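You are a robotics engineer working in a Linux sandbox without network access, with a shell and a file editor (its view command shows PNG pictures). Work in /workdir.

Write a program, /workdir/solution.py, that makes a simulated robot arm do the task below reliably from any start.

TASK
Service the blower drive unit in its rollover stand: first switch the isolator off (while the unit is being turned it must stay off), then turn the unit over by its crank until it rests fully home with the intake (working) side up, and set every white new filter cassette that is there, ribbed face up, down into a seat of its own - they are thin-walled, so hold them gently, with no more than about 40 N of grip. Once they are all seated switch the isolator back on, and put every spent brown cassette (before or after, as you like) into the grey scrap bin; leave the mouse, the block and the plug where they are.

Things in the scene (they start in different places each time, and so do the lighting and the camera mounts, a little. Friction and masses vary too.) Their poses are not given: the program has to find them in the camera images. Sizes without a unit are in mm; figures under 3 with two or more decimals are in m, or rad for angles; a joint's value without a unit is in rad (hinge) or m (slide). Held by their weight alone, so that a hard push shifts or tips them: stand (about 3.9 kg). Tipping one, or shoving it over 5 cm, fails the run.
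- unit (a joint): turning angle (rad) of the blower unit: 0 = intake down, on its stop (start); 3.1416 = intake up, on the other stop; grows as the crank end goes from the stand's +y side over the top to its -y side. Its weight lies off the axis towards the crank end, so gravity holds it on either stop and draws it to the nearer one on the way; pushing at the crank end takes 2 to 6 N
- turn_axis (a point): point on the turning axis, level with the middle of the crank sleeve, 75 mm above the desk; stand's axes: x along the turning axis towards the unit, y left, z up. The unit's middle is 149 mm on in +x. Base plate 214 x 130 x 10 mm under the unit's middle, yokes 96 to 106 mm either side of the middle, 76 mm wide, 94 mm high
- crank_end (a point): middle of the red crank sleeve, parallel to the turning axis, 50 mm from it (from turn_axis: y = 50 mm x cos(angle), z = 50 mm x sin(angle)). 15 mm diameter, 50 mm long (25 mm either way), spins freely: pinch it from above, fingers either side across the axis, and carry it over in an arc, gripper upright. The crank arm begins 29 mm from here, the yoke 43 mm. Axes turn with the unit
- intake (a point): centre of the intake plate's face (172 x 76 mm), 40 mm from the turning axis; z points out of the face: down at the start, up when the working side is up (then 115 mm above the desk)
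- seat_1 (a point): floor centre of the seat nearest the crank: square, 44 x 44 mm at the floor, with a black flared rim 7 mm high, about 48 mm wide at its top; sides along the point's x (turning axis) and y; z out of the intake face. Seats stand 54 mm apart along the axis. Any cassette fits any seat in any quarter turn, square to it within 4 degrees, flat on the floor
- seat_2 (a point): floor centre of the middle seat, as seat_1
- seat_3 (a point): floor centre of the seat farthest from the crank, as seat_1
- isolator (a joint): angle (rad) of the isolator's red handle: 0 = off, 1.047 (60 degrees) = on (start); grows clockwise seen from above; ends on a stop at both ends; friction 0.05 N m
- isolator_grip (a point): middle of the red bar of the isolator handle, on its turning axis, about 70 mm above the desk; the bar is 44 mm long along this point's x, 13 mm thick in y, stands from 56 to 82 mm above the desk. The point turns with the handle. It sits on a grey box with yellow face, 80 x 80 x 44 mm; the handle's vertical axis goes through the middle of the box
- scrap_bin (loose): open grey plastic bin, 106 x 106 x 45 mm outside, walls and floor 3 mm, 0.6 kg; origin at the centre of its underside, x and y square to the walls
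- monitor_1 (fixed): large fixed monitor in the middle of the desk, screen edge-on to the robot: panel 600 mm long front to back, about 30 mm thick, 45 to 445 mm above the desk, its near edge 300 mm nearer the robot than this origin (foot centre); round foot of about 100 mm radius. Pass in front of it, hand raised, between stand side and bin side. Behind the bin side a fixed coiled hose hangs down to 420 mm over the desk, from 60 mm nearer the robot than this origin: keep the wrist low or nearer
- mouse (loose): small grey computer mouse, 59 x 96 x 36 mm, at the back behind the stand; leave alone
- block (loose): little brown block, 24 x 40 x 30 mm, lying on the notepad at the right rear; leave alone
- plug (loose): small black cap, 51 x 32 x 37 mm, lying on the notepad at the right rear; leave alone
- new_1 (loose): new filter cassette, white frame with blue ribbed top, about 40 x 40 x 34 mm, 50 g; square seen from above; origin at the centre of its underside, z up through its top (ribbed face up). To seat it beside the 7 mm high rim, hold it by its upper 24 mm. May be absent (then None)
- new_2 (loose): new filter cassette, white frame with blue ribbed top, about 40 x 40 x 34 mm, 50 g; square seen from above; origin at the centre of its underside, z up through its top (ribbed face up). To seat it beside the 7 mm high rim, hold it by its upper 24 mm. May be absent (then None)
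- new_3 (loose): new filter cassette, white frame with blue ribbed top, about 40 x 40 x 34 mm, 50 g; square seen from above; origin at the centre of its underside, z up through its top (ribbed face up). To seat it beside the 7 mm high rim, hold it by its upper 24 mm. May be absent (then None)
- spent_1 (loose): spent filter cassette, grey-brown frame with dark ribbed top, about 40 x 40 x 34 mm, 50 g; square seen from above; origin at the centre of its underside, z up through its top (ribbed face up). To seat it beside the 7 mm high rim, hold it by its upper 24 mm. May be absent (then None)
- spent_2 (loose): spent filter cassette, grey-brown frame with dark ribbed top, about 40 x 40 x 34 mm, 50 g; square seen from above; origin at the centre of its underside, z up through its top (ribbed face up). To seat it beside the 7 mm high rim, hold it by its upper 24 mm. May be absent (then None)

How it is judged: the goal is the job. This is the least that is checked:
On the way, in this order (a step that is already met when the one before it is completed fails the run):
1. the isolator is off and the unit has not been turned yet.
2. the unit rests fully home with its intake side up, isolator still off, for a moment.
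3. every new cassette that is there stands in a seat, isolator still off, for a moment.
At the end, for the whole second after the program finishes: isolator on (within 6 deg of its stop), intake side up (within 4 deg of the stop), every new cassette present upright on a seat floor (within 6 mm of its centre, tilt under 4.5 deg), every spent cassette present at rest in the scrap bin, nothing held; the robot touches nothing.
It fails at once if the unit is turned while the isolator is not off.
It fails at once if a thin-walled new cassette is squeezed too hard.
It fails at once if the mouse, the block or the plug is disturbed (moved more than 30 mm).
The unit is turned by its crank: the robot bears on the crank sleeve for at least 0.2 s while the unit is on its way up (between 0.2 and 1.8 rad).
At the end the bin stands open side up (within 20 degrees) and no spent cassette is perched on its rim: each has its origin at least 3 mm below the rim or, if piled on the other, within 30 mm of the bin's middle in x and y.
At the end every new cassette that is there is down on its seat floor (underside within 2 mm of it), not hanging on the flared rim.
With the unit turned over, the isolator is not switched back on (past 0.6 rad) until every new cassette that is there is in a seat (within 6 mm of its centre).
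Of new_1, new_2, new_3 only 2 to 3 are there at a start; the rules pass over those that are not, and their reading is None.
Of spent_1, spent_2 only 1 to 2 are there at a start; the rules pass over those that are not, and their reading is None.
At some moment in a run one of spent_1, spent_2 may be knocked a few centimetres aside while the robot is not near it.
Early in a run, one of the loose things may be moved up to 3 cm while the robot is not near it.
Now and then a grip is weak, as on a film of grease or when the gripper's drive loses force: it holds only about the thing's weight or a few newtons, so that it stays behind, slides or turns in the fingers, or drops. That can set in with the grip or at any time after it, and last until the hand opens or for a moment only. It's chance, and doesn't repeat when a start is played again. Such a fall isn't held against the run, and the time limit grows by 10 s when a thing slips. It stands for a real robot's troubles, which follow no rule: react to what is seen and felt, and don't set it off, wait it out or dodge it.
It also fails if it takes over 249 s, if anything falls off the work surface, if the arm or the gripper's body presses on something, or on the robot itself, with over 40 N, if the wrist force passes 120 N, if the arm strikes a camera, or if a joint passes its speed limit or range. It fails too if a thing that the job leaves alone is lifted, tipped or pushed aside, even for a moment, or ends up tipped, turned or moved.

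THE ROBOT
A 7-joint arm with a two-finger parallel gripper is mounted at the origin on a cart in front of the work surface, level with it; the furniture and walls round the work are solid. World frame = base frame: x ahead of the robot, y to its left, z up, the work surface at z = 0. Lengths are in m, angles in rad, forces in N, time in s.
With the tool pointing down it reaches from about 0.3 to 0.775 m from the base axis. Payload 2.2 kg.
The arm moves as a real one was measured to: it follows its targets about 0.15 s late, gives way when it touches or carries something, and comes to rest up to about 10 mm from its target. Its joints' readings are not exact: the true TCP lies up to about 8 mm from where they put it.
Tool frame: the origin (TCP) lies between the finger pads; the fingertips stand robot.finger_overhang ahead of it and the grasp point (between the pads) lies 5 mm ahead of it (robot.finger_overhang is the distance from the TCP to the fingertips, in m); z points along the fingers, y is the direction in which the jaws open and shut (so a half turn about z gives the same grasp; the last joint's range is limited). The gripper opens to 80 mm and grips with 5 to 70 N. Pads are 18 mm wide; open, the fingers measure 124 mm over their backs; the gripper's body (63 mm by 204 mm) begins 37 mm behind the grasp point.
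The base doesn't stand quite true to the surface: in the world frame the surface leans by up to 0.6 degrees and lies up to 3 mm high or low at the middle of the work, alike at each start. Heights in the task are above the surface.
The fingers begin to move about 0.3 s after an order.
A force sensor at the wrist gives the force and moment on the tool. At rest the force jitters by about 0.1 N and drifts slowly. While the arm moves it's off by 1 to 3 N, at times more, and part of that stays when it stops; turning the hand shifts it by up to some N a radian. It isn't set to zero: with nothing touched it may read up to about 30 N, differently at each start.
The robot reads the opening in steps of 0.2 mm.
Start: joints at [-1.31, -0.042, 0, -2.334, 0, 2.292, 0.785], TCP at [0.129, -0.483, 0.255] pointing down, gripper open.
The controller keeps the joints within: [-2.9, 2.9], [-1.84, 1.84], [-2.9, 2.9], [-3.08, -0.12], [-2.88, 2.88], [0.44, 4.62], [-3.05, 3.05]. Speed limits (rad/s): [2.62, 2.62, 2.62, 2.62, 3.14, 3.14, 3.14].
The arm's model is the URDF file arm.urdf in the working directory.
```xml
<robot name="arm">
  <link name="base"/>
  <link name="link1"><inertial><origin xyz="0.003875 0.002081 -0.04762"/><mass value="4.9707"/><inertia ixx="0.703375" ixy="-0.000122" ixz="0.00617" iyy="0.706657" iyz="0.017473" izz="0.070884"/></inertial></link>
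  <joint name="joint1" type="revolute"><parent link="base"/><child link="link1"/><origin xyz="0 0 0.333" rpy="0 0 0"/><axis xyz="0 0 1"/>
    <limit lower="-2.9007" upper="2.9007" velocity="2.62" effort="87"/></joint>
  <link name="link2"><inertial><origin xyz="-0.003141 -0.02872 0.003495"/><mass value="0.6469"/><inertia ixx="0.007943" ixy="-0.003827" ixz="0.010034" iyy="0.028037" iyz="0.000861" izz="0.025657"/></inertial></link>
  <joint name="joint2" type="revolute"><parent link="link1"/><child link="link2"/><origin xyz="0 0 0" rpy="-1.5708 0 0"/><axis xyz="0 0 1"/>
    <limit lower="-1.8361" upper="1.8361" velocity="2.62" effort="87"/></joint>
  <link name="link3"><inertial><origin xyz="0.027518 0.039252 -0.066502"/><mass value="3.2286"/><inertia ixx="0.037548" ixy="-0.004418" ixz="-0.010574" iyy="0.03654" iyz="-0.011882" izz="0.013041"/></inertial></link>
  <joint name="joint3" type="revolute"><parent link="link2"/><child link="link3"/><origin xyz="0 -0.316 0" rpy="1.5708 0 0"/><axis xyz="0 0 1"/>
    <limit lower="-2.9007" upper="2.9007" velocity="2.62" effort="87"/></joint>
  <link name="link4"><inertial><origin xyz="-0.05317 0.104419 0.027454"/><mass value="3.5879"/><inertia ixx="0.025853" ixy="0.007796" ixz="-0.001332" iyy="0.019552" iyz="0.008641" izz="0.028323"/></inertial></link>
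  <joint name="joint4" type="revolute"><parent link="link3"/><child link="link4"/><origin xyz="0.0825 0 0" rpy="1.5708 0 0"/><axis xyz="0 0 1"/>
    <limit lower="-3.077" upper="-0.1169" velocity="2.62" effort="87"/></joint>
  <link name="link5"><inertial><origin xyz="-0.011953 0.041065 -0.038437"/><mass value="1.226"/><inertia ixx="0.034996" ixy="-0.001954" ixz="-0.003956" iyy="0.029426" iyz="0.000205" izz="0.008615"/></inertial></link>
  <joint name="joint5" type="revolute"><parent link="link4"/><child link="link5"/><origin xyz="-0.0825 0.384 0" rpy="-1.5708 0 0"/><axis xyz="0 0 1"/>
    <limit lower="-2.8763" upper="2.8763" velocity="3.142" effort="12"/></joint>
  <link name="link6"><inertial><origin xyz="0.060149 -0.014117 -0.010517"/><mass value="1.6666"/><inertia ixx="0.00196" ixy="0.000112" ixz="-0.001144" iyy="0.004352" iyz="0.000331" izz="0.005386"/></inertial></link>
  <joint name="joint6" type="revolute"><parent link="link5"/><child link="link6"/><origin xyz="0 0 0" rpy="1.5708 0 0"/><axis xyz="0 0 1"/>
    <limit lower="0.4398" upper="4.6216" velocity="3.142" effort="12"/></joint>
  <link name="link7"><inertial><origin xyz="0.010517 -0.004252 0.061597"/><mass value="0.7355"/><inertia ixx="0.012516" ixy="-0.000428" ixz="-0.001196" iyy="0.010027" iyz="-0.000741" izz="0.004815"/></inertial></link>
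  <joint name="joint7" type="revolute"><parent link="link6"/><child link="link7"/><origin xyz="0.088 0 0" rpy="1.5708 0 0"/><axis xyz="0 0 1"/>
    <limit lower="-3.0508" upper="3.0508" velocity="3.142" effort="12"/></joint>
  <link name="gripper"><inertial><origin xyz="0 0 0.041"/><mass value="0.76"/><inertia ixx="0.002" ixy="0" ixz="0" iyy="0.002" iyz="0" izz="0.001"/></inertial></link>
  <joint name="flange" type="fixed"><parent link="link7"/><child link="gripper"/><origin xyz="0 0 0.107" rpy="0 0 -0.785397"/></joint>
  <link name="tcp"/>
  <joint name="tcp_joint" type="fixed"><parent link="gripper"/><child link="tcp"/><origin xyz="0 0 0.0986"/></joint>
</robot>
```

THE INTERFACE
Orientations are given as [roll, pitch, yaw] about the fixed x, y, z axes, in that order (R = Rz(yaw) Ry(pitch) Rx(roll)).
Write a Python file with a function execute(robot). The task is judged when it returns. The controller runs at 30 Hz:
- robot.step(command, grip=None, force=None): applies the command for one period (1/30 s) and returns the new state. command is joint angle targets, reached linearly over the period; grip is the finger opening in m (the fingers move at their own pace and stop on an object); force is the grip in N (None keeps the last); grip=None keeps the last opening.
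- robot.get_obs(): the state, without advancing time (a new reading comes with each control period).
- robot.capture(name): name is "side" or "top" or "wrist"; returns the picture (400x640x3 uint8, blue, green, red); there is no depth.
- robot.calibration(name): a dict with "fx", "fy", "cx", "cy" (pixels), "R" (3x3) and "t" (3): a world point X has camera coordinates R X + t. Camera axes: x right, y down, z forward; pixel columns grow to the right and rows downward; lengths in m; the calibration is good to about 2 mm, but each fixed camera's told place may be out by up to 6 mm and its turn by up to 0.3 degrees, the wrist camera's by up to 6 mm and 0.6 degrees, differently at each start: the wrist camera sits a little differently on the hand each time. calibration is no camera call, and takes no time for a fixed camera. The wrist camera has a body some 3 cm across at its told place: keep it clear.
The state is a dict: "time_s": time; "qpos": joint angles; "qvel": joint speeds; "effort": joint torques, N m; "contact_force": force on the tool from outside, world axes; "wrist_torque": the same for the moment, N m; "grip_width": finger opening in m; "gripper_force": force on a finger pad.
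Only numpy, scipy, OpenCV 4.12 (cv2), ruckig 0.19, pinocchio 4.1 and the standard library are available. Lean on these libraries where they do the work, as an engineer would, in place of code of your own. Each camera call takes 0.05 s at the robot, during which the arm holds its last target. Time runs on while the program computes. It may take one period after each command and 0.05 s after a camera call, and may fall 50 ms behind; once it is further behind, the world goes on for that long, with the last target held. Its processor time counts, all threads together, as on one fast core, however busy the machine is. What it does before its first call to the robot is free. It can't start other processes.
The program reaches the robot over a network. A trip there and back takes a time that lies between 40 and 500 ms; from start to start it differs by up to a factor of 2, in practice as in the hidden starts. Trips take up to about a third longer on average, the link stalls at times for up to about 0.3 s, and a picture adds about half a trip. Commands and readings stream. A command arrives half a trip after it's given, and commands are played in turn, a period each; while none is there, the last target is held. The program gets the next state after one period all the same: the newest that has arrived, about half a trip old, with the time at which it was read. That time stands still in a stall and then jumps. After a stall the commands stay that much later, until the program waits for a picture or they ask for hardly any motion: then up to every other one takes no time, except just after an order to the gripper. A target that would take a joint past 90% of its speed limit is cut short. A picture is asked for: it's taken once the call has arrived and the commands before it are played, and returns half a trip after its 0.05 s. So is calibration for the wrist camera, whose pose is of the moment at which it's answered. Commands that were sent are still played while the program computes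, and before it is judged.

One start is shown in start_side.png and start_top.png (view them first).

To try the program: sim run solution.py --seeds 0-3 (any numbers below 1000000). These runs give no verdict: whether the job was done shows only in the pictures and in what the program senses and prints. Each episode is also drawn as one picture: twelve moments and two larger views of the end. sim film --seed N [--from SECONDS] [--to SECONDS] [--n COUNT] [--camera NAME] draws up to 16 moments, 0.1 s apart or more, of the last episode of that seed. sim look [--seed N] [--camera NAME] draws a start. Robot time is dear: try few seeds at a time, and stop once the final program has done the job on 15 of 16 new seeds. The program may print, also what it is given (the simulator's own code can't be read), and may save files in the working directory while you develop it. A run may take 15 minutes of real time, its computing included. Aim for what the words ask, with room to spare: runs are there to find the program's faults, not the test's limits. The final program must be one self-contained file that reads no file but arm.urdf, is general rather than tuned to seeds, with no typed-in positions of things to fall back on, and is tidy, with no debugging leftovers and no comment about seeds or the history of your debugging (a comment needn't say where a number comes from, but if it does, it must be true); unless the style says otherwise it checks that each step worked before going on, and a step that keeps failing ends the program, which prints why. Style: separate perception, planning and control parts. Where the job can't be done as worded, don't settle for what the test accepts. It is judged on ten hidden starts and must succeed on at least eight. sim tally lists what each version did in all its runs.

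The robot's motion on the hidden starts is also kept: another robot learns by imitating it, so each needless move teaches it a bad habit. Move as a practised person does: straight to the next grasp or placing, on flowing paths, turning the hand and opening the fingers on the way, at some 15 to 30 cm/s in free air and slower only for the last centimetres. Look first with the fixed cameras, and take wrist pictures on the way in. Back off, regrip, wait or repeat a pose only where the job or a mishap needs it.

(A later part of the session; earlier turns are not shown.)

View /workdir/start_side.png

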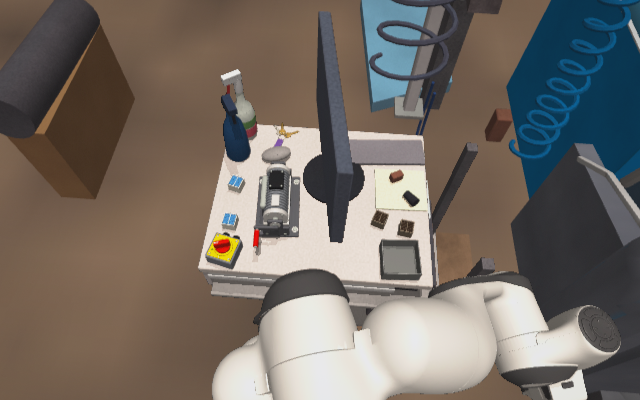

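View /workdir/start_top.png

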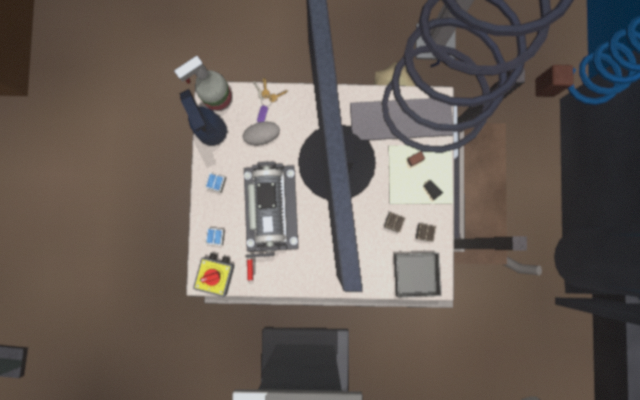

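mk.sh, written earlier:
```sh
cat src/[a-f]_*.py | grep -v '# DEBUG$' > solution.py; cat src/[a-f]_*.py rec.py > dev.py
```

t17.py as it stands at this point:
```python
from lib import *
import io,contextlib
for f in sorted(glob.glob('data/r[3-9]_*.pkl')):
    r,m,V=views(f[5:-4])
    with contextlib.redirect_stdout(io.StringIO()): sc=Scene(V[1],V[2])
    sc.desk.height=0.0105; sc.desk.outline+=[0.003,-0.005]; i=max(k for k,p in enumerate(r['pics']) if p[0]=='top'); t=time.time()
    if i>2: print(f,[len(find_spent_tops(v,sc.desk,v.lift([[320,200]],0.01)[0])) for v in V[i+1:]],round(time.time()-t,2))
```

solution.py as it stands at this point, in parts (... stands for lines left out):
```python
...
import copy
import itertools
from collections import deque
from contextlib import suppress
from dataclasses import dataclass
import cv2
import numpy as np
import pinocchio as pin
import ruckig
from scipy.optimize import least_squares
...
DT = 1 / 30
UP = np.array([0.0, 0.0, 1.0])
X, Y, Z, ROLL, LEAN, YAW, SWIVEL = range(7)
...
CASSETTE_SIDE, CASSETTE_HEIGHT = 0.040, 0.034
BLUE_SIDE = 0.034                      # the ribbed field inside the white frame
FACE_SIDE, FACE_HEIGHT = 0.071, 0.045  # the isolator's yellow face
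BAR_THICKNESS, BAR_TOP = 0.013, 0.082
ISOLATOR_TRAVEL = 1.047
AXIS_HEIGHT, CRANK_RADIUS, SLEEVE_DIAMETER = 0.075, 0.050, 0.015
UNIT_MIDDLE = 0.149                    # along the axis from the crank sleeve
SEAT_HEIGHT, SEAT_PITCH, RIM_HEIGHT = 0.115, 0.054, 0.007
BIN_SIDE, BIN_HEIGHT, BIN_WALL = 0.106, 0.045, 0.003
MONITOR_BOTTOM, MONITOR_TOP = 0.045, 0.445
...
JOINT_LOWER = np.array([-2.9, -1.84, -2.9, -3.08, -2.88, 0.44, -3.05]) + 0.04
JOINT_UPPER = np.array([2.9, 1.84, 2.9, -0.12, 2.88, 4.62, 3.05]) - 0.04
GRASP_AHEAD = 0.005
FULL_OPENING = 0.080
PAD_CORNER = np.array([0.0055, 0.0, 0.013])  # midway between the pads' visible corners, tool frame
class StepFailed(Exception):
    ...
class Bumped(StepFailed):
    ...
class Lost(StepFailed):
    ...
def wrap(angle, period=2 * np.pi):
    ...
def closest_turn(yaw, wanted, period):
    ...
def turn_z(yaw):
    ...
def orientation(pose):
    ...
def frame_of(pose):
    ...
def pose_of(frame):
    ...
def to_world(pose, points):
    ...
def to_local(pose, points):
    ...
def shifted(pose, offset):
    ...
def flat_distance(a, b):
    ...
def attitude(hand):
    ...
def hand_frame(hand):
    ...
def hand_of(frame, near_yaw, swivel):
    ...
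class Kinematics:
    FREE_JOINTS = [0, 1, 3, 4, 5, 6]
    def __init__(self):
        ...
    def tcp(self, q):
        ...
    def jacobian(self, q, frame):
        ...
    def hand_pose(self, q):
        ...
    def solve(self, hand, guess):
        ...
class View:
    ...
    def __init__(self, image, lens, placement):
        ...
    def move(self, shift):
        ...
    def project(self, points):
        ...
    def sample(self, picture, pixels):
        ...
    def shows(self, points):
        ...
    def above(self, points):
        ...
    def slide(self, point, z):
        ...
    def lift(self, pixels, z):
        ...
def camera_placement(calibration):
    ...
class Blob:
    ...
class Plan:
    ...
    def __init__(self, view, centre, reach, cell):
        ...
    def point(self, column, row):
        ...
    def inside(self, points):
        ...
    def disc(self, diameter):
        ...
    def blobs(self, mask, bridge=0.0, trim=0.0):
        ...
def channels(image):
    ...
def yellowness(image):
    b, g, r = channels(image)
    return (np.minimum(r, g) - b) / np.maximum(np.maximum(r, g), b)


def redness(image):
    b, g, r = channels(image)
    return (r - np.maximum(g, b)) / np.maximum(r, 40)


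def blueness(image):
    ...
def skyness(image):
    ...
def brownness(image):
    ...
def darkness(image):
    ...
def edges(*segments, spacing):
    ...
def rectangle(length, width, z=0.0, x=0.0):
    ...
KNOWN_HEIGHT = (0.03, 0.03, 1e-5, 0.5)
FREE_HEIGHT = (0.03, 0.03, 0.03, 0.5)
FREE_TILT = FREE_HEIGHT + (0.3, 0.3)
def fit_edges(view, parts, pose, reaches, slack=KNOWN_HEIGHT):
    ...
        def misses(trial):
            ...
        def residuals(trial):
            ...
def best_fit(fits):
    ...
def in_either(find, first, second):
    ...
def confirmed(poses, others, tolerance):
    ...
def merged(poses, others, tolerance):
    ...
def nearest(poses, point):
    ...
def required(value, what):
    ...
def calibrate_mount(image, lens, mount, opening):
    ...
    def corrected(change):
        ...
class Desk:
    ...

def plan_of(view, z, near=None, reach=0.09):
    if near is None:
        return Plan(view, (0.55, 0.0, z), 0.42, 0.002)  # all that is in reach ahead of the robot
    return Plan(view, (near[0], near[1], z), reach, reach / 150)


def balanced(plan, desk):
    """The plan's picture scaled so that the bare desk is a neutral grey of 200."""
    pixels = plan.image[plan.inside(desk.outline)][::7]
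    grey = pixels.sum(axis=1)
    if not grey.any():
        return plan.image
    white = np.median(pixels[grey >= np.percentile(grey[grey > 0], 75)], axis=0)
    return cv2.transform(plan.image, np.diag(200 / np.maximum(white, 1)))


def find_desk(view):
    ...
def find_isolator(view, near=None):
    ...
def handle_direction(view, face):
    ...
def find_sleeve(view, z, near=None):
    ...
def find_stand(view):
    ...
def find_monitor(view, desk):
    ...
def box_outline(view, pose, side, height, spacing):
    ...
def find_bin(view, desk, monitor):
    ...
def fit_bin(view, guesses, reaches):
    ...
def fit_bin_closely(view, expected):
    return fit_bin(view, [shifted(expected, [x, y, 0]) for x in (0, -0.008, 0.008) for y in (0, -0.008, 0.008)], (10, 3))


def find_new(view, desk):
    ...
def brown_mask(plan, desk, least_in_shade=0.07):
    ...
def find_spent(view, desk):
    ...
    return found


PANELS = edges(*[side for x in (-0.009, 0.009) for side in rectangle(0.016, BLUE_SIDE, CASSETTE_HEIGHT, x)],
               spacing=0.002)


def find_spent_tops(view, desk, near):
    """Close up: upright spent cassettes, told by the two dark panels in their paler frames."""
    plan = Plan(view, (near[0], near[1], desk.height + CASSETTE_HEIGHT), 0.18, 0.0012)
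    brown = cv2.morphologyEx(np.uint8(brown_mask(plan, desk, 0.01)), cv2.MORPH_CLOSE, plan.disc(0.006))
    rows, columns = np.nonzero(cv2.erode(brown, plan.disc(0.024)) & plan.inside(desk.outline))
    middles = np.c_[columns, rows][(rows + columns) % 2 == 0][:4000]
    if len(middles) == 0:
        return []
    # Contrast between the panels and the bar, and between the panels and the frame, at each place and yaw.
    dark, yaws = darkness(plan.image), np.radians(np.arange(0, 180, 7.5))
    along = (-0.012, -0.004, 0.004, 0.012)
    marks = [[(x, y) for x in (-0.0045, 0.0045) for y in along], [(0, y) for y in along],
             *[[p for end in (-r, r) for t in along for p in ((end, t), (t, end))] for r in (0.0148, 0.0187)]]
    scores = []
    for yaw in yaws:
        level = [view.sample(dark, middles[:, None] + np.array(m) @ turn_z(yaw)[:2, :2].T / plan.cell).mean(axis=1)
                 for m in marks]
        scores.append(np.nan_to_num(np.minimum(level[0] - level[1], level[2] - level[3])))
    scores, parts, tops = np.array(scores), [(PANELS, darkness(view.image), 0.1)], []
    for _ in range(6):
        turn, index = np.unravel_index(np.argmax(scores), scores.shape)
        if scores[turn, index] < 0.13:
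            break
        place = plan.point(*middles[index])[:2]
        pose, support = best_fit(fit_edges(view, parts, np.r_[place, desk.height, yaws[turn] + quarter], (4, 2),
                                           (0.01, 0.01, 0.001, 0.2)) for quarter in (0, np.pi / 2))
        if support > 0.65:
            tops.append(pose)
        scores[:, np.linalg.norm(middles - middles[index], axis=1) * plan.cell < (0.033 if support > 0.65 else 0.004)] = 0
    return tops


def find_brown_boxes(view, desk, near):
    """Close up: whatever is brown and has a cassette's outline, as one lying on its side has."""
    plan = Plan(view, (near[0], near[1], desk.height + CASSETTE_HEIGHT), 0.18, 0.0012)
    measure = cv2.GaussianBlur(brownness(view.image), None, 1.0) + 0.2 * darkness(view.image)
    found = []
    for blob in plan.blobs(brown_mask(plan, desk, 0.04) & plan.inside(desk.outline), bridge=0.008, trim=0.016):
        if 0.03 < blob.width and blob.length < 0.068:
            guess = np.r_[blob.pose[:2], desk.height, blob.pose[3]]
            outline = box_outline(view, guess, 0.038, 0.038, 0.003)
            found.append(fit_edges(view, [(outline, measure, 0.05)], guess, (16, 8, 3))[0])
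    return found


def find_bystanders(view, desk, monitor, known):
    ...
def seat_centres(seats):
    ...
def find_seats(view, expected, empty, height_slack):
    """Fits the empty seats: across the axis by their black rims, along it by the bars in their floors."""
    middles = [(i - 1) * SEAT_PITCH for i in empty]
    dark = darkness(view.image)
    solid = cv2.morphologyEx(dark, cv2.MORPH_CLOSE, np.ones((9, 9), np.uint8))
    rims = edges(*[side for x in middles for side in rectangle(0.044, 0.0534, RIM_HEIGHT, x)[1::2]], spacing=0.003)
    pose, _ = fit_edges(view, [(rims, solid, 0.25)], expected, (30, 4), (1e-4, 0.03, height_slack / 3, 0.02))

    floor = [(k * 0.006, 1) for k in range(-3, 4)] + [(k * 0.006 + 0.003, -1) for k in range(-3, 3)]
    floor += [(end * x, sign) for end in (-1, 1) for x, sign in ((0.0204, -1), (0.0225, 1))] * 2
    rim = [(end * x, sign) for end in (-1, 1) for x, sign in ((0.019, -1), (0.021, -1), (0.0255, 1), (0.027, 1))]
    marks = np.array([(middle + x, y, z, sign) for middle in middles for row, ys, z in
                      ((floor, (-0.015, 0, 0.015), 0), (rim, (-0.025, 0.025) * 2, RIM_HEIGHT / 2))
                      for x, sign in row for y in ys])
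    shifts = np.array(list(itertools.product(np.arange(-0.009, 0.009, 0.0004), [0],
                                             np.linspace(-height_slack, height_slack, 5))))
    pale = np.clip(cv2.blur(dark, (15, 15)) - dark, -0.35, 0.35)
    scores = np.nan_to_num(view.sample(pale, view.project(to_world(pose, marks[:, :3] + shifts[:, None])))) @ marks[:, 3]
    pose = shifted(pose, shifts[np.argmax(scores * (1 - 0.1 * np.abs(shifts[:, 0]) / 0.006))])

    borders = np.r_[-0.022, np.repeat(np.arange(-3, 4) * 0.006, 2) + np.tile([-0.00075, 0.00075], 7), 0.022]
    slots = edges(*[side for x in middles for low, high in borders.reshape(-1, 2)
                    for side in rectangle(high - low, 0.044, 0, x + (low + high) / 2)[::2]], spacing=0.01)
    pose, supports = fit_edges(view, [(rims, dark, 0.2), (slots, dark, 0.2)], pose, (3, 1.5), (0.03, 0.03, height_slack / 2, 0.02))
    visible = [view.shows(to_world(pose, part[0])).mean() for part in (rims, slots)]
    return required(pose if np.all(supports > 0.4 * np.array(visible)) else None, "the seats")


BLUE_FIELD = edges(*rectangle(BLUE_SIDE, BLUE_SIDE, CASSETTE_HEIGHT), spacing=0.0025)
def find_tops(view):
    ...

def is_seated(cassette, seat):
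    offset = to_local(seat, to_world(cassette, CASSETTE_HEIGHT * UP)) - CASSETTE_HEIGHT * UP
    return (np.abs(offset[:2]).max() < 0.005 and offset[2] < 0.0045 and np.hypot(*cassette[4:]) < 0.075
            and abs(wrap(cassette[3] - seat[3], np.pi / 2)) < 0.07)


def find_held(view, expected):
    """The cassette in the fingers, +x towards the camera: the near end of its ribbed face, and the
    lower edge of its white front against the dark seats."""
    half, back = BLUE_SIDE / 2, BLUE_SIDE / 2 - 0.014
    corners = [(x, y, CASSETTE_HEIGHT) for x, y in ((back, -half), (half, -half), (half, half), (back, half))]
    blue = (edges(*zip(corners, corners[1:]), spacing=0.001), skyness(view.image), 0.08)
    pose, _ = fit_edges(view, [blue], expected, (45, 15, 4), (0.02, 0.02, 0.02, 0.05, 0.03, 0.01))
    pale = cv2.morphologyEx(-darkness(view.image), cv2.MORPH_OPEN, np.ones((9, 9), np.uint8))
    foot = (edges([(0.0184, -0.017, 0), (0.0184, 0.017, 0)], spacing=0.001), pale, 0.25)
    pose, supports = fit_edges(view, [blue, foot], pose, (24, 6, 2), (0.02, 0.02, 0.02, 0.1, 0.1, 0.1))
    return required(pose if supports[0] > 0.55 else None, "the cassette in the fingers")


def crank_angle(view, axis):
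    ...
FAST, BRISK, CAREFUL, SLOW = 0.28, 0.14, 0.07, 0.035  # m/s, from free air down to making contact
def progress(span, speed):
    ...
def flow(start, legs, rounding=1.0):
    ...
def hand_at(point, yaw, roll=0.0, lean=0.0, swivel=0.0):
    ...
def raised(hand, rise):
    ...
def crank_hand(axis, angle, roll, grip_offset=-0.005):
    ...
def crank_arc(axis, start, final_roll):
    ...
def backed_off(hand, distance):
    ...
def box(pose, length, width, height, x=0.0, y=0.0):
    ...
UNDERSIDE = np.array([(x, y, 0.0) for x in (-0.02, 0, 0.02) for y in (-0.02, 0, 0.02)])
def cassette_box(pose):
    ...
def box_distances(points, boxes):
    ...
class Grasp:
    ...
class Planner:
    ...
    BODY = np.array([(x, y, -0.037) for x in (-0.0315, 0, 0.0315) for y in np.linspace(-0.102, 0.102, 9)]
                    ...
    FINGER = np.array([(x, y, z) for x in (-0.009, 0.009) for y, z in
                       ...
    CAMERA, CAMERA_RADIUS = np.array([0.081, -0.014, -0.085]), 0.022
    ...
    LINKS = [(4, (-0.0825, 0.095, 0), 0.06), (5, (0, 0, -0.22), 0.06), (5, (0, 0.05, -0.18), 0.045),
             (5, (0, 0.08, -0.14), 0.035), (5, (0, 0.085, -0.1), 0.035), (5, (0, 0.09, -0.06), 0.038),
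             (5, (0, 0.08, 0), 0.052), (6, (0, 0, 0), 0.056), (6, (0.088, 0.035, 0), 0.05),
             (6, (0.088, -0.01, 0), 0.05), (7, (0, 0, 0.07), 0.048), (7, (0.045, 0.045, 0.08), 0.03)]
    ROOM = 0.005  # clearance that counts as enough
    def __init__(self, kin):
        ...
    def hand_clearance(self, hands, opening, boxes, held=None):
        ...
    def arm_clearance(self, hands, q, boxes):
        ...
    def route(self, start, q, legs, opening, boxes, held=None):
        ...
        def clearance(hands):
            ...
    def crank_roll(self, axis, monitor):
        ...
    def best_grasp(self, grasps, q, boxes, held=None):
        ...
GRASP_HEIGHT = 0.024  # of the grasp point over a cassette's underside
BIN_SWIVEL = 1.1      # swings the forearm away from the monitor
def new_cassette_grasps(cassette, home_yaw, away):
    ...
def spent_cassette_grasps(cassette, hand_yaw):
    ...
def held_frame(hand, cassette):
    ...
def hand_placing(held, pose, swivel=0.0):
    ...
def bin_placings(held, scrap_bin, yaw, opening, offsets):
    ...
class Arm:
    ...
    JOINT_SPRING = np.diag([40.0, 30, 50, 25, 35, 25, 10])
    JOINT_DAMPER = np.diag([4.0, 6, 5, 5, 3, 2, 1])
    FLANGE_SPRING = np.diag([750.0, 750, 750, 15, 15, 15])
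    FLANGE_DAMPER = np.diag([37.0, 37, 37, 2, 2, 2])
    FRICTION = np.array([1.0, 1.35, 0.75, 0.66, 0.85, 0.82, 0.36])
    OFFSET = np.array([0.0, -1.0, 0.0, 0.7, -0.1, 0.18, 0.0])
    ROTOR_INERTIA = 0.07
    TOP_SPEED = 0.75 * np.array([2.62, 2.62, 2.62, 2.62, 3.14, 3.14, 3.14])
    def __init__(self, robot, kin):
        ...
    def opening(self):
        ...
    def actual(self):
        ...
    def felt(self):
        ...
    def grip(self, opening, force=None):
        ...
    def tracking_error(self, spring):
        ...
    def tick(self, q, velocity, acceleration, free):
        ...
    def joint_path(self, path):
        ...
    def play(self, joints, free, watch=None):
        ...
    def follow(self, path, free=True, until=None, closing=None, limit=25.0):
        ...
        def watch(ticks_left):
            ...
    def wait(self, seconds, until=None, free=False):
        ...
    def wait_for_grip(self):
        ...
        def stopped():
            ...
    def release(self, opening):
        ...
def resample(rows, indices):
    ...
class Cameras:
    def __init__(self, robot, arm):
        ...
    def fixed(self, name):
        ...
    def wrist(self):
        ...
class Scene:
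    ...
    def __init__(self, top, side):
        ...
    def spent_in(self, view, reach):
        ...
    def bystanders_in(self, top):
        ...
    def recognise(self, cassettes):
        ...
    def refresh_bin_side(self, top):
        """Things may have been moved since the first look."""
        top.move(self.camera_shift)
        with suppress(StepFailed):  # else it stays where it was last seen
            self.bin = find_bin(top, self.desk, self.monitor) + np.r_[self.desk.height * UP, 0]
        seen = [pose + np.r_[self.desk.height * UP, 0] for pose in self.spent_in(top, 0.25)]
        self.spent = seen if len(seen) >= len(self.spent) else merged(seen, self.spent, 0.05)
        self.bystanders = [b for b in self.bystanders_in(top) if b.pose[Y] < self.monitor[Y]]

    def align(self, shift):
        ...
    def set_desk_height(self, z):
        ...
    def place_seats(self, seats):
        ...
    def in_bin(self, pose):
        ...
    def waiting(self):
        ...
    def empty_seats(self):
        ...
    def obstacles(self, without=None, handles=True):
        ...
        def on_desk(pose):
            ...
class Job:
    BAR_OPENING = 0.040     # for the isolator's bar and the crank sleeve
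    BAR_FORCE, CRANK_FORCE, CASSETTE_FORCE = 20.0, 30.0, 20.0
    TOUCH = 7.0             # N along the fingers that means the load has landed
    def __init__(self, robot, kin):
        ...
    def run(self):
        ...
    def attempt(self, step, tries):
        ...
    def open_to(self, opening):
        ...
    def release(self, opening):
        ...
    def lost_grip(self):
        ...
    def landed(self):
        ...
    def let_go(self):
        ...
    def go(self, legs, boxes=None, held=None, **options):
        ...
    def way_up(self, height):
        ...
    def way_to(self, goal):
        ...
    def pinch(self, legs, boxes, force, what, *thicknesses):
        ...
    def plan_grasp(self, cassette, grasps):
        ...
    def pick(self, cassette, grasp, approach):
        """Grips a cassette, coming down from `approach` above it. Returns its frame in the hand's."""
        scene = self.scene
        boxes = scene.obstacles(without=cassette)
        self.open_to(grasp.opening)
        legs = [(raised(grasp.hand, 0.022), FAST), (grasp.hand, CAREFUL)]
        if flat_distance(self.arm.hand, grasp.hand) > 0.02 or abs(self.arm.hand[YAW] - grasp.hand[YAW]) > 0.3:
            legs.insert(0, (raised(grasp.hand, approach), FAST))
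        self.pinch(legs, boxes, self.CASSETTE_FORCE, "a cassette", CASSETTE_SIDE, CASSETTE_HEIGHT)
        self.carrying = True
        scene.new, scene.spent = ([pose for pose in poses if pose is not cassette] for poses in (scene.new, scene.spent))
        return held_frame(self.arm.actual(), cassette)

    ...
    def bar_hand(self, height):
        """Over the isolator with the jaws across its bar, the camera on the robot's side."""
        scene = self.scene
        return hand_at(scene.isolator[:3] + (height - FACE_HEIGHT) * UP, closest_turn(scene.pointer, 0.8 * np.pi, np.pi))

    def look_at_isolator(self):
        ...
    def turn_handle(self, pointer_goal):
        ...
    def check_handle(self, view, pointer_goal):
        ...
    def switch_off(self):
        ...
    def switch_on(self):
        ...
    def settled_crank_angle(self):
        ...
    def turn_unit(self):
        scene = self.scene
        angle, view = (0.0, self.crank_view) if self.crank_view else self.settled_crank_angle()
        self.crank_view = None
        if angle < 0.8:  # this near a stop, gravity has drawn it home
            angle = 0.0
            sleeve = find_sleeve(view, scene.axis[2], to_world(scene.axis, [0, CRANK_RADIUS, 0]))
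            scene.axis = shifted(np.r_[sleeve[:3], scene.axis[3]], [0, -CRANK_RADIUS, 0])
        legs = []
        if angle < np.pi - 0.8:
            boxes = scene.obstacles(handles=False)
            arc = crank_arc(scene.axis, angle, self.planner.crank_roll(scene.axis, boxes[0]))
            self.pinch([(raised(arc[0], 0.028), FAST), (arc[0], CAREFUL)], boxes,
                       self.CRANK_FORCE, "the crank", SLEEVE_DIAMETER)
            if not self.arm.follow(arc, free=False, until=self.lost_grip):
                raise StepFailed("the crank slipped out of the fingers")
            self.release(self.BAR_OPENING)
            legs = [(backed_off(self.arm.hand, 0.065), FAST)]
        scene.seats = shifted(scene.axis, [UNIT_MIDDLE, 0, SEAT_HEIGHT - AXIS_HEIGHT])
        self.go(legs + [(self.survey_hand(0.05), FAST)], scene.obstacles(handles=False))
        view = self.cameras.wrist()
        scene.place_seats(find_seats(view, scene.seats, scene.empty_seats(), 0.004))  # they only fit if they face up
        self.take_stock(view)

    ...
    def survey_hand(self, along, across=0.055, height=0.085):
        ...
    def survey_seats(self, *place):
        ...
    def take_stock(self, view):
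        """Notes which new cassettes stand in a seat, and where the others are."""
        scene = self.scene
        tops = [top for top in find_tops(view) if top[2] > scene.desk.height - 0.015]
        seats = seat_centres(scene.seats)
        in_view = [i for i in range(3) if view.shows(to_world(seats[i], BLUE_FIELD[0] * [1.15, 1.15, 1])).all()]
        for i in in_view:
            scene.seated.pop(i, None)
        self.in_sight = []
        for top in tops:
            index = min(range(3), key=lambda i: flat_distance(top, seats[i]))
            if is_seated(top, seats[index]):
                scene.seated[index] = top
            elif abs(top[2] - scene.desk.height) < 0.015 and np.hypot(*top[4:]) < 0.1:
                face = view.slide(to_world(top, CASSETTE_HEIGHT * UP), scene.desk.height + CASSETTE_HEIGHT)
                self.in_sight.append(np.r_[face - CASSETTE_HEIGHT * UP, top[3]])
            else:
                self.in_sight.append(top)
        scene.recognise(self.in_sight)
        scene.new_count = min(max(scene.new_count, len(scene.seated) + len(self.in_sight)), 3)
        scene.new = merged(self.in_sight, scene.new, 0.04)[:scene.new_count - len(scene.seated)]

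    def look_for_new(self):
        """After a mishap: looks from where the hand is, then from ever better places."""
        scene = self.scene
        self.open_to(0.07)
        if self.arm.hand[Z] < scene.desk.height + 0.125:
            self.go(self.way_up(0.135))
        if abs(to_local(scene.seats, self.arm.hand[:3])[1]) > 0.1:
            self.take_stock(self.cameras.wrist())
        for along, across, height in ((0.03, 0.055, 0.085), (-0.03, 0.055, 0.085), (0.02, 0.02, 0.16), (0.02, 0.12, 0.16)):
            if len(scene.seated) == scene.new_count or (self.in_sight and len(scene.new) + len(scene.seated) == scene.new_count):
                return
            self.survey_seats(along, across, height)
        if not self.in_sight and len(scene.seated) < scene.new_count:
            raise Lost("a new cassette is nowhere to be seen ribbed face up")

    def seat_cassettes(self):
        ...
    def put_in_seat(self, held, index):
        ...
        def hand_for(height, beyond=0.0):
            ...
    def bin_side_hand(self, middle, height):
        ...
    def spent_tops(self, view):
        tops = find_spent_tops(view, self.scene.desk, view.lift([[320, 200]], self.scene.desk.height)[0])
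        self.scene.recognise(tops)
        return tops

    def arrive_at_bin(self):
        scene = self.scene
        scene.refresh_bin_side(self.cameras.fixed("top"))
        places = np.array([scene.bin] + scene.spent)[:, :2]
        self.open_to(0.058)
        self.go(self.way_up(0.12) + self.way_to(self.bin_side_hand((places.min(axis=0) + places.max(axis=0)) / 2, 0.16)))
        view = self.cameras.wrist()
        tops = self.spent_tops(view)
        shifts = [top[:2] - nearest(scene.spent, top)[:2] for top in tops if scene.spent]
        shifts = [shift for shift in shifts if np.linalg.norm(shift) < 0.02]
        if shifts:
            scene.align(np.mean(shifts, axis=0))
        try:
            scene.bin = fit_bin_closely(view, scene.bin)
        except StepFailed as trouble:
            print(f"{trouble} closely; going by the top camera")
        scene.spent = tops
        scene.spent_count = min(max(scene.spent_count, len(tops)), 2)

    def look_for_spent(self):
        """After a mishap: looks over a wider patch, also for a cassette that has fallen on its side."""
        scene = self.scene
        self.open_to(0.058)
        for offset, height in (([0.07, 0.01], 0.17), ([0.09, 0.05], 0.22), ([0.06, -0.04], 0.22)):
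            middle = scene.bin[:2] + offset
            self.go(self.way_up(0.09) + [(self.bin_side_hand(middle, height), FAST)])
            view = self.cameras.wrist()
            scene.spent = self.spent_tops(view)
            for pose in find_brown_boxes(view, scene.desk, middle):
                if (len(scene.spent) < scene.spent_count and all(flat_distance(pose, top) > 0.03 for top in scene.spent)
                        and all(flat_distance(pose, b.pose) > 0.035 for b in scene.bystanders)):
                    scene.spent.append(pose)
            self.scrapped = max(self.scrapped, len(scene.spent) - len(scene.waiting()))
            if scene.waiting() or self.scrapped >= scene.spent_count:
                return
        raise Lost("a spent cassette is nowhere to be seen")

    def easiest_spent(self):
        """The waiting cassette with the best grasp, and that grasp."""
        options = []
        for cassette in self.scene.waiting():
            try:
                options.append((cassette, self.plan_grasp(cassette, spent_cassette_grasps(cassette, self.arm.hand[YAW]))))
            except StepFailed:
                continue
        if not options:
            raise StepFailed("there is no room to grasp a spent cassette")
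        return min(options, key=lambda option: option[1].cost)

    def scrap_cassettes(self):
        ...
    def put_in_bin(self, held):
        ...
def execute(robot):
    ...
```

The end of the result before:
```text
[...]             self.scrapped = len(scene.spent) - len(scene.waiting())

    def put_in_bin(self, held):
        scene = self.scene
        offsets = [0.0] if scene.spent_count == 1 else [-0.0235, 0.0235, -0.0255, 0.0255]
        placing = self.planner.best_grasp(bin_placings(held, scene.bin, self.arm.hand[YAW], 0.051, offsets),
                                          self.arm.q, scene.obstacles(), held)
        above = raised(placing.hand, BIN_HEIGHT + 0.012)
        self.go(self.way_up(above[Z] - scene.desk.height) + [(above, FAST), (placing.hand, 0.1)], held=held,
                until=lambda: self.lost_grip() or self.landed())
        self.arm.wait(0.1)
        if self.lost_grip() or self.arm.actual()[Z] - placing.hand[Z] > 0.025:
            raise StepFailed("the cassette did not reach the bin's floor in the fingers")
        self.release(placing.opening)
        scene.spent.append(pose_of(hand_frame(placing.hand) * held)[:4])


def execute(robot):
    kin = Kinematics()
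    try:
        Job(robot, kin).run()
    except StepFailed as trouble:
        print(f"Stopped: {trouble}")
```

```bash
cd /workdir && python - <<'E'
def sub(f,a,b):
    s=open(f).read(); assert s.count(a)==1,(f,a,s.count(a)); open(f,'w').write(s.replace(a,b))
f='src/b_percep.py'
sub(f,'''    b, g, r = channels(image)
    return (b - r)''','''    b, _, r = channels(image)
    return (b - r)''')
sub(f,'''    b, g, r = channels(image)
    return (r - b)''','''    b, _, r = channels(image)
    return (r - b)''')
f='src/c_things.py'
sub(f,'''    return fit_bin(view, [shifted(expected, [x, y, 0]) for x in (0, -0.008, 0.008) for y in (0, -0.008, 0.008)], (10, 3))
''','''    guesses = [shifted(expected, [x, y, 0]) for x, y in itertools.product((0, -0.008, 0.008), repeat=2)]
    return fit_bin(view, guesses, (10, 3))
''')
sub(f,'''        scores[:, np.linalg.norm(middles - middles[index], axis=1) * plan.cell < (0.033 if support > 0.65 else 0.004)] = 0
''','''        distances = np.linalg.norm(middles - middles[index], axis=1) * plan.cell
        scores[:, distances < (0.033 if support > 0.65 else 0.004)] = 0
''')
sub(f,'''    scores = np.nan_to_num(view.sample(pale, view.project(to_world(pose, marks[:, :3] + shifts[:, None])))) @ marks[:, 3]
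''','''    pixels = view.project(to_world(pose, marks[:, :3] + shifts[:, None]))
    scores = np.nan_to_num(view.sample(pale, pixels)) @ marks[:, 3]
''')
sub(f,'''pose, (3, 1.5), (0.03, 0.03, height_slack / 2, 0.02))''','''pose, (3, 1.5),
                               (0.03, 0.03, height_slack / 2, 0.02))''')
sub(f,'''def find_spent_tops(view, desk, near):''','''def find_spent_tops(view, desk):''')
sub(f,'''    plan = Plan(view, (near[0], near[1], desk.height + CASSETTE_HEIGHT), 0.18, 0.0012)
    brown =''','''    plan = close_plan(view, desk)
    brown =''')
sub(f,'''def find_brown_boxes(view, desk, near):''','''def find_brown_boxes(view, desk):''')
sub(f,'''    plan = Plan(view, (near[0], near[1], desk.height + CASSETTE_HEIGHT), 0.18, 0.0012)
    measure''','''    plan = close_plan(view, desk)
    measure''')
sub(f,'''def balanced(''','''def close_plan(view, desk):
    """What the wrist camera looks at, level with the tops of cassettes on the desk."""
    return Plan(view, view.lift([view.matrix[:2, 2]], desk.height + CASSETTE_HEIGHT)[0], 0.18, 0.0012)


def balanced(''')
sub(f,'''def find_held(''','''def is_bare(view, seat):
    """Whether the view shows no blue where a seated cassette's ribs would be."""
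    ribs = to_world(seat, BLUE_FIELD[0] * [0.7, 0.7, 1])
    return view.shows(ribs).all() and np.mean(view.sample(skyness(view.image), view.project(ribs)[None]) > 0.08) < 0.25


def find_held(''')
f='src/f_job.py'
sub(f,'''        in_view = [i for i in range(3) if view.shows(to_world(seats[i], BLUE_FIELD[0] * [1.15, 1.15, 1])).all()]
        for i in in_view:
            scene.seated.pop(i, None)
        print("  seats", np.round(scene.seats, 4), in_view)  # DEBUG
''','''        scene.seated = {i: pose for i, pose in scene.seated.items()
                        if not is_bare(view, seats[i]) and not confirmed([seats[i]], tops, 0.025)}
        print("  seats", np.round(scene.seats, 4), list(scene.seated))  # DEBUG
''')
sub(f,'''        scene.new, scene.spent = ([pose for pose in poses if pose is not cassette] for poses in (scene.new, scene.spent))
''','''        scene.new = [pose for pose in scene.new if pose is not cassette]
        scene.spent = [pose for pose in scene.spent if pose is not cassette]
''')
sub(f,'''        scene = self.scene
        return hand_at(scene.isolator[:3] + (height - FACE_HEIGHT) * UP, closest_turn(scene.pointer, 0.8 * np.pi, np.pi))
''','''        point = self.scene.isolator[:3] + (height - FACE_HEIGHT) * UP
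        return hand_at(point, closest_turn(self.scene.pointer, 0.8 * np.pi, np.pi))
''')
sub(f,'''        for along, across, height in ((0.03, 0.055, 0.085), (-0.03, 0.055, 0.085), (0.02, 0.02, 0.16), (0.02, 0.12, 0.16)):
            if len(scene.seated) == scene.new_count or (self.in_sight and len(scene.new) + len(scene.seated) == scene.new_count):
                return
            self.survey_seats(along, across, height)
''','''        for place in ((0.03, 0.055, 0.085), (-0.03, 0.055, 0.085), (0.02, 0.02, 0.16), (0.02, 0.12, 0.16)):
            loose = scene.new_count - len(scene.seated)
            if not loose or (self.in_sight and len(scene.new) == loose):
                return
            self.survey_seats(*place)
''')
sub(f,'''        self.open_to(0.058)
        self.go(self.way_up(0.12) + self.way_to(self.bin_side_hand((places.min(axis=0) + places.max(axis=0)) / 2, 0.16)))
''','''        middle = (places.min(axis=0) + places.max(axis=0)) / 2
        self.open_to(0.058)
        self.go(self.way_up(0.12) + self.way_to(self.bin_side_hand(middle, 0.16)))
''')
sub(f,'''            try:
                options.append((cassette, self.plan_grasp(cassette, spent_cassette_grasps(cassette, self.arm.hand[YAW]))))
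            except StepFailed:
                continue
''','''            with suppress(StepFailed):
                grasps = spent_cassette_grasps(cassette, self.arm.hand[YAW])
                options.append((cassette, self.plan_grasp(cassette, grasps)))
''')
sub(f,'find_spent_tops(view, self.scene.desk, view.lift([[320, 200]], self.scene.desk.height)[0])','find_spent_tops(view, self.scene.desk)')
sub(f,'''            middle = scene.bin[:2] + offset
            self.go(self.way_up(0.09) + [(self.bin_side_hand(middle, height), FAST)])
''','''            self.go(self.way_up(0.09) + [(self.bin_side_hand(scene.bin[:2] + offset, height), FAST)])
''')
sub(f,'''            scene.spent = self.spent_tops(view)
            for pose in find_brown_boxes(view, scene.desk, middle):
                if (len(scene.spent) < scene.spent_count and all(flat_distance(pose, top) > 0.03 for top in scene.spent)
                        and all(flat_distance(pose, b.pose) > 0.035 for b in scene.bystanders)):
                    scene.spent.append(pose)
''','''            tops = self.spent_tops(view)
            fallen = [pose for pose in find_brown_boxes(view, scene.desk)
                      if not confirmed([pose], [b.pose for b in scene.bystanders], 0.035)]
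            scene.spent = merged(tops, fallen, 0.03)[:max(scene.spent_count, len(tops))]
''')
sub(f,'''        self.go(legs + [(self.survey_hand(0.05), FAST)], scene.obstacles(handles=False))
''','''        survey = self.survey_hand(0.05) if legs else self.survey_hand(0.01, 0.035)  # a second look is from elsewhere
        self.go(legs + [(survey, FAST)], scene.obstacles(handles=False))
''')
E
sed -i 's/find_spent_tops(v,sc.desk,v.lift(\[\[320,200\]\],0.01)\[0\])/find_spent_tops(v,sc.desk)/' t17.py; python t17.py | tr '\n' ';'; sh mk.sh; awk 'length>120' solution.py; grep -n "DEBUG\|seed" solution.py; sim run solution.py --seeds 300-303
```

```text
data/r3_1.pkl [2, 2, 2, 2] 0.15;data/r3_3.pkl [2, 2, 2] 0.09;data/r3_5.pkl [1, 1] 0.26;data/r4_5.pkl [1, 1] 0.23;data/r4_6.pkl [2, 0, 1, 2, 0] 0.15;data/r4_7.pkl [2, 2, 2] 0.11;data/r4_8.pkl [1, 1] 0.17;data/r5_10.pkl [1, 1] 0.06;data/r5_12.pkl [2, 1, 2] 0.11;data/r5_9.pkl [1, 1] 0.14;data/r6_11.pkl [2, 2, 2] 0.1;data/r6_13.pkl [2, 2, 2] 0.09;data/r6_14.pkl [2, 1, 2, 2] 0.24;data/r6_15.pkl [2, 2, 2] 0.15;data/r6_177.pkl [2, 2, 2] 0.09;seed 300: ran (47.98 s, 0.21 s of it while the program computed)
  peaks (forces smoothed over 0.04 s; joint_speed as a share of its limit): {'wrist_N': 14.83, 'joint_speed': 0.54}
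seed 301: ran (54.39 s, 0.2 s of it while the program computed)
  peaks (forces smoothed over 0.04 s; joint_speed as a share of its limit): {'wrist_N': 14.68, 'joint_speed': 0.54}
seed 302: ran (58.35 s, 1.02 s of it while the program computed)
  peaks (forces smoothed over 0.04 s; joint_speed as a share of its limit): {'wrist_N': 26.0, 'joint_speed': 0.53}
  printed:
    52.3 s, scrap_cassettes: the hand met something on its way
    Stopped: a spent cassette is nowhere to be seen
seed 303: ran (53.76 s, 0.28 s of it while the program computed)
  peaks (forces smoothed over 0.04 s; joint_speed as a share of its limit): {'wrist_N': 14.99, 'joint_speed': 0.56}
seed 300 drawn, picture: /workdir/pics/film_143_300.png
seed 301 drawn, picture: /workdir/pics/film_143_301.png
seed 302 drawn, picture: /workdir/pics/film_143_302.png
seed 303 drawn, picture: /workdir/pics/film_143_303.png
4 run
```

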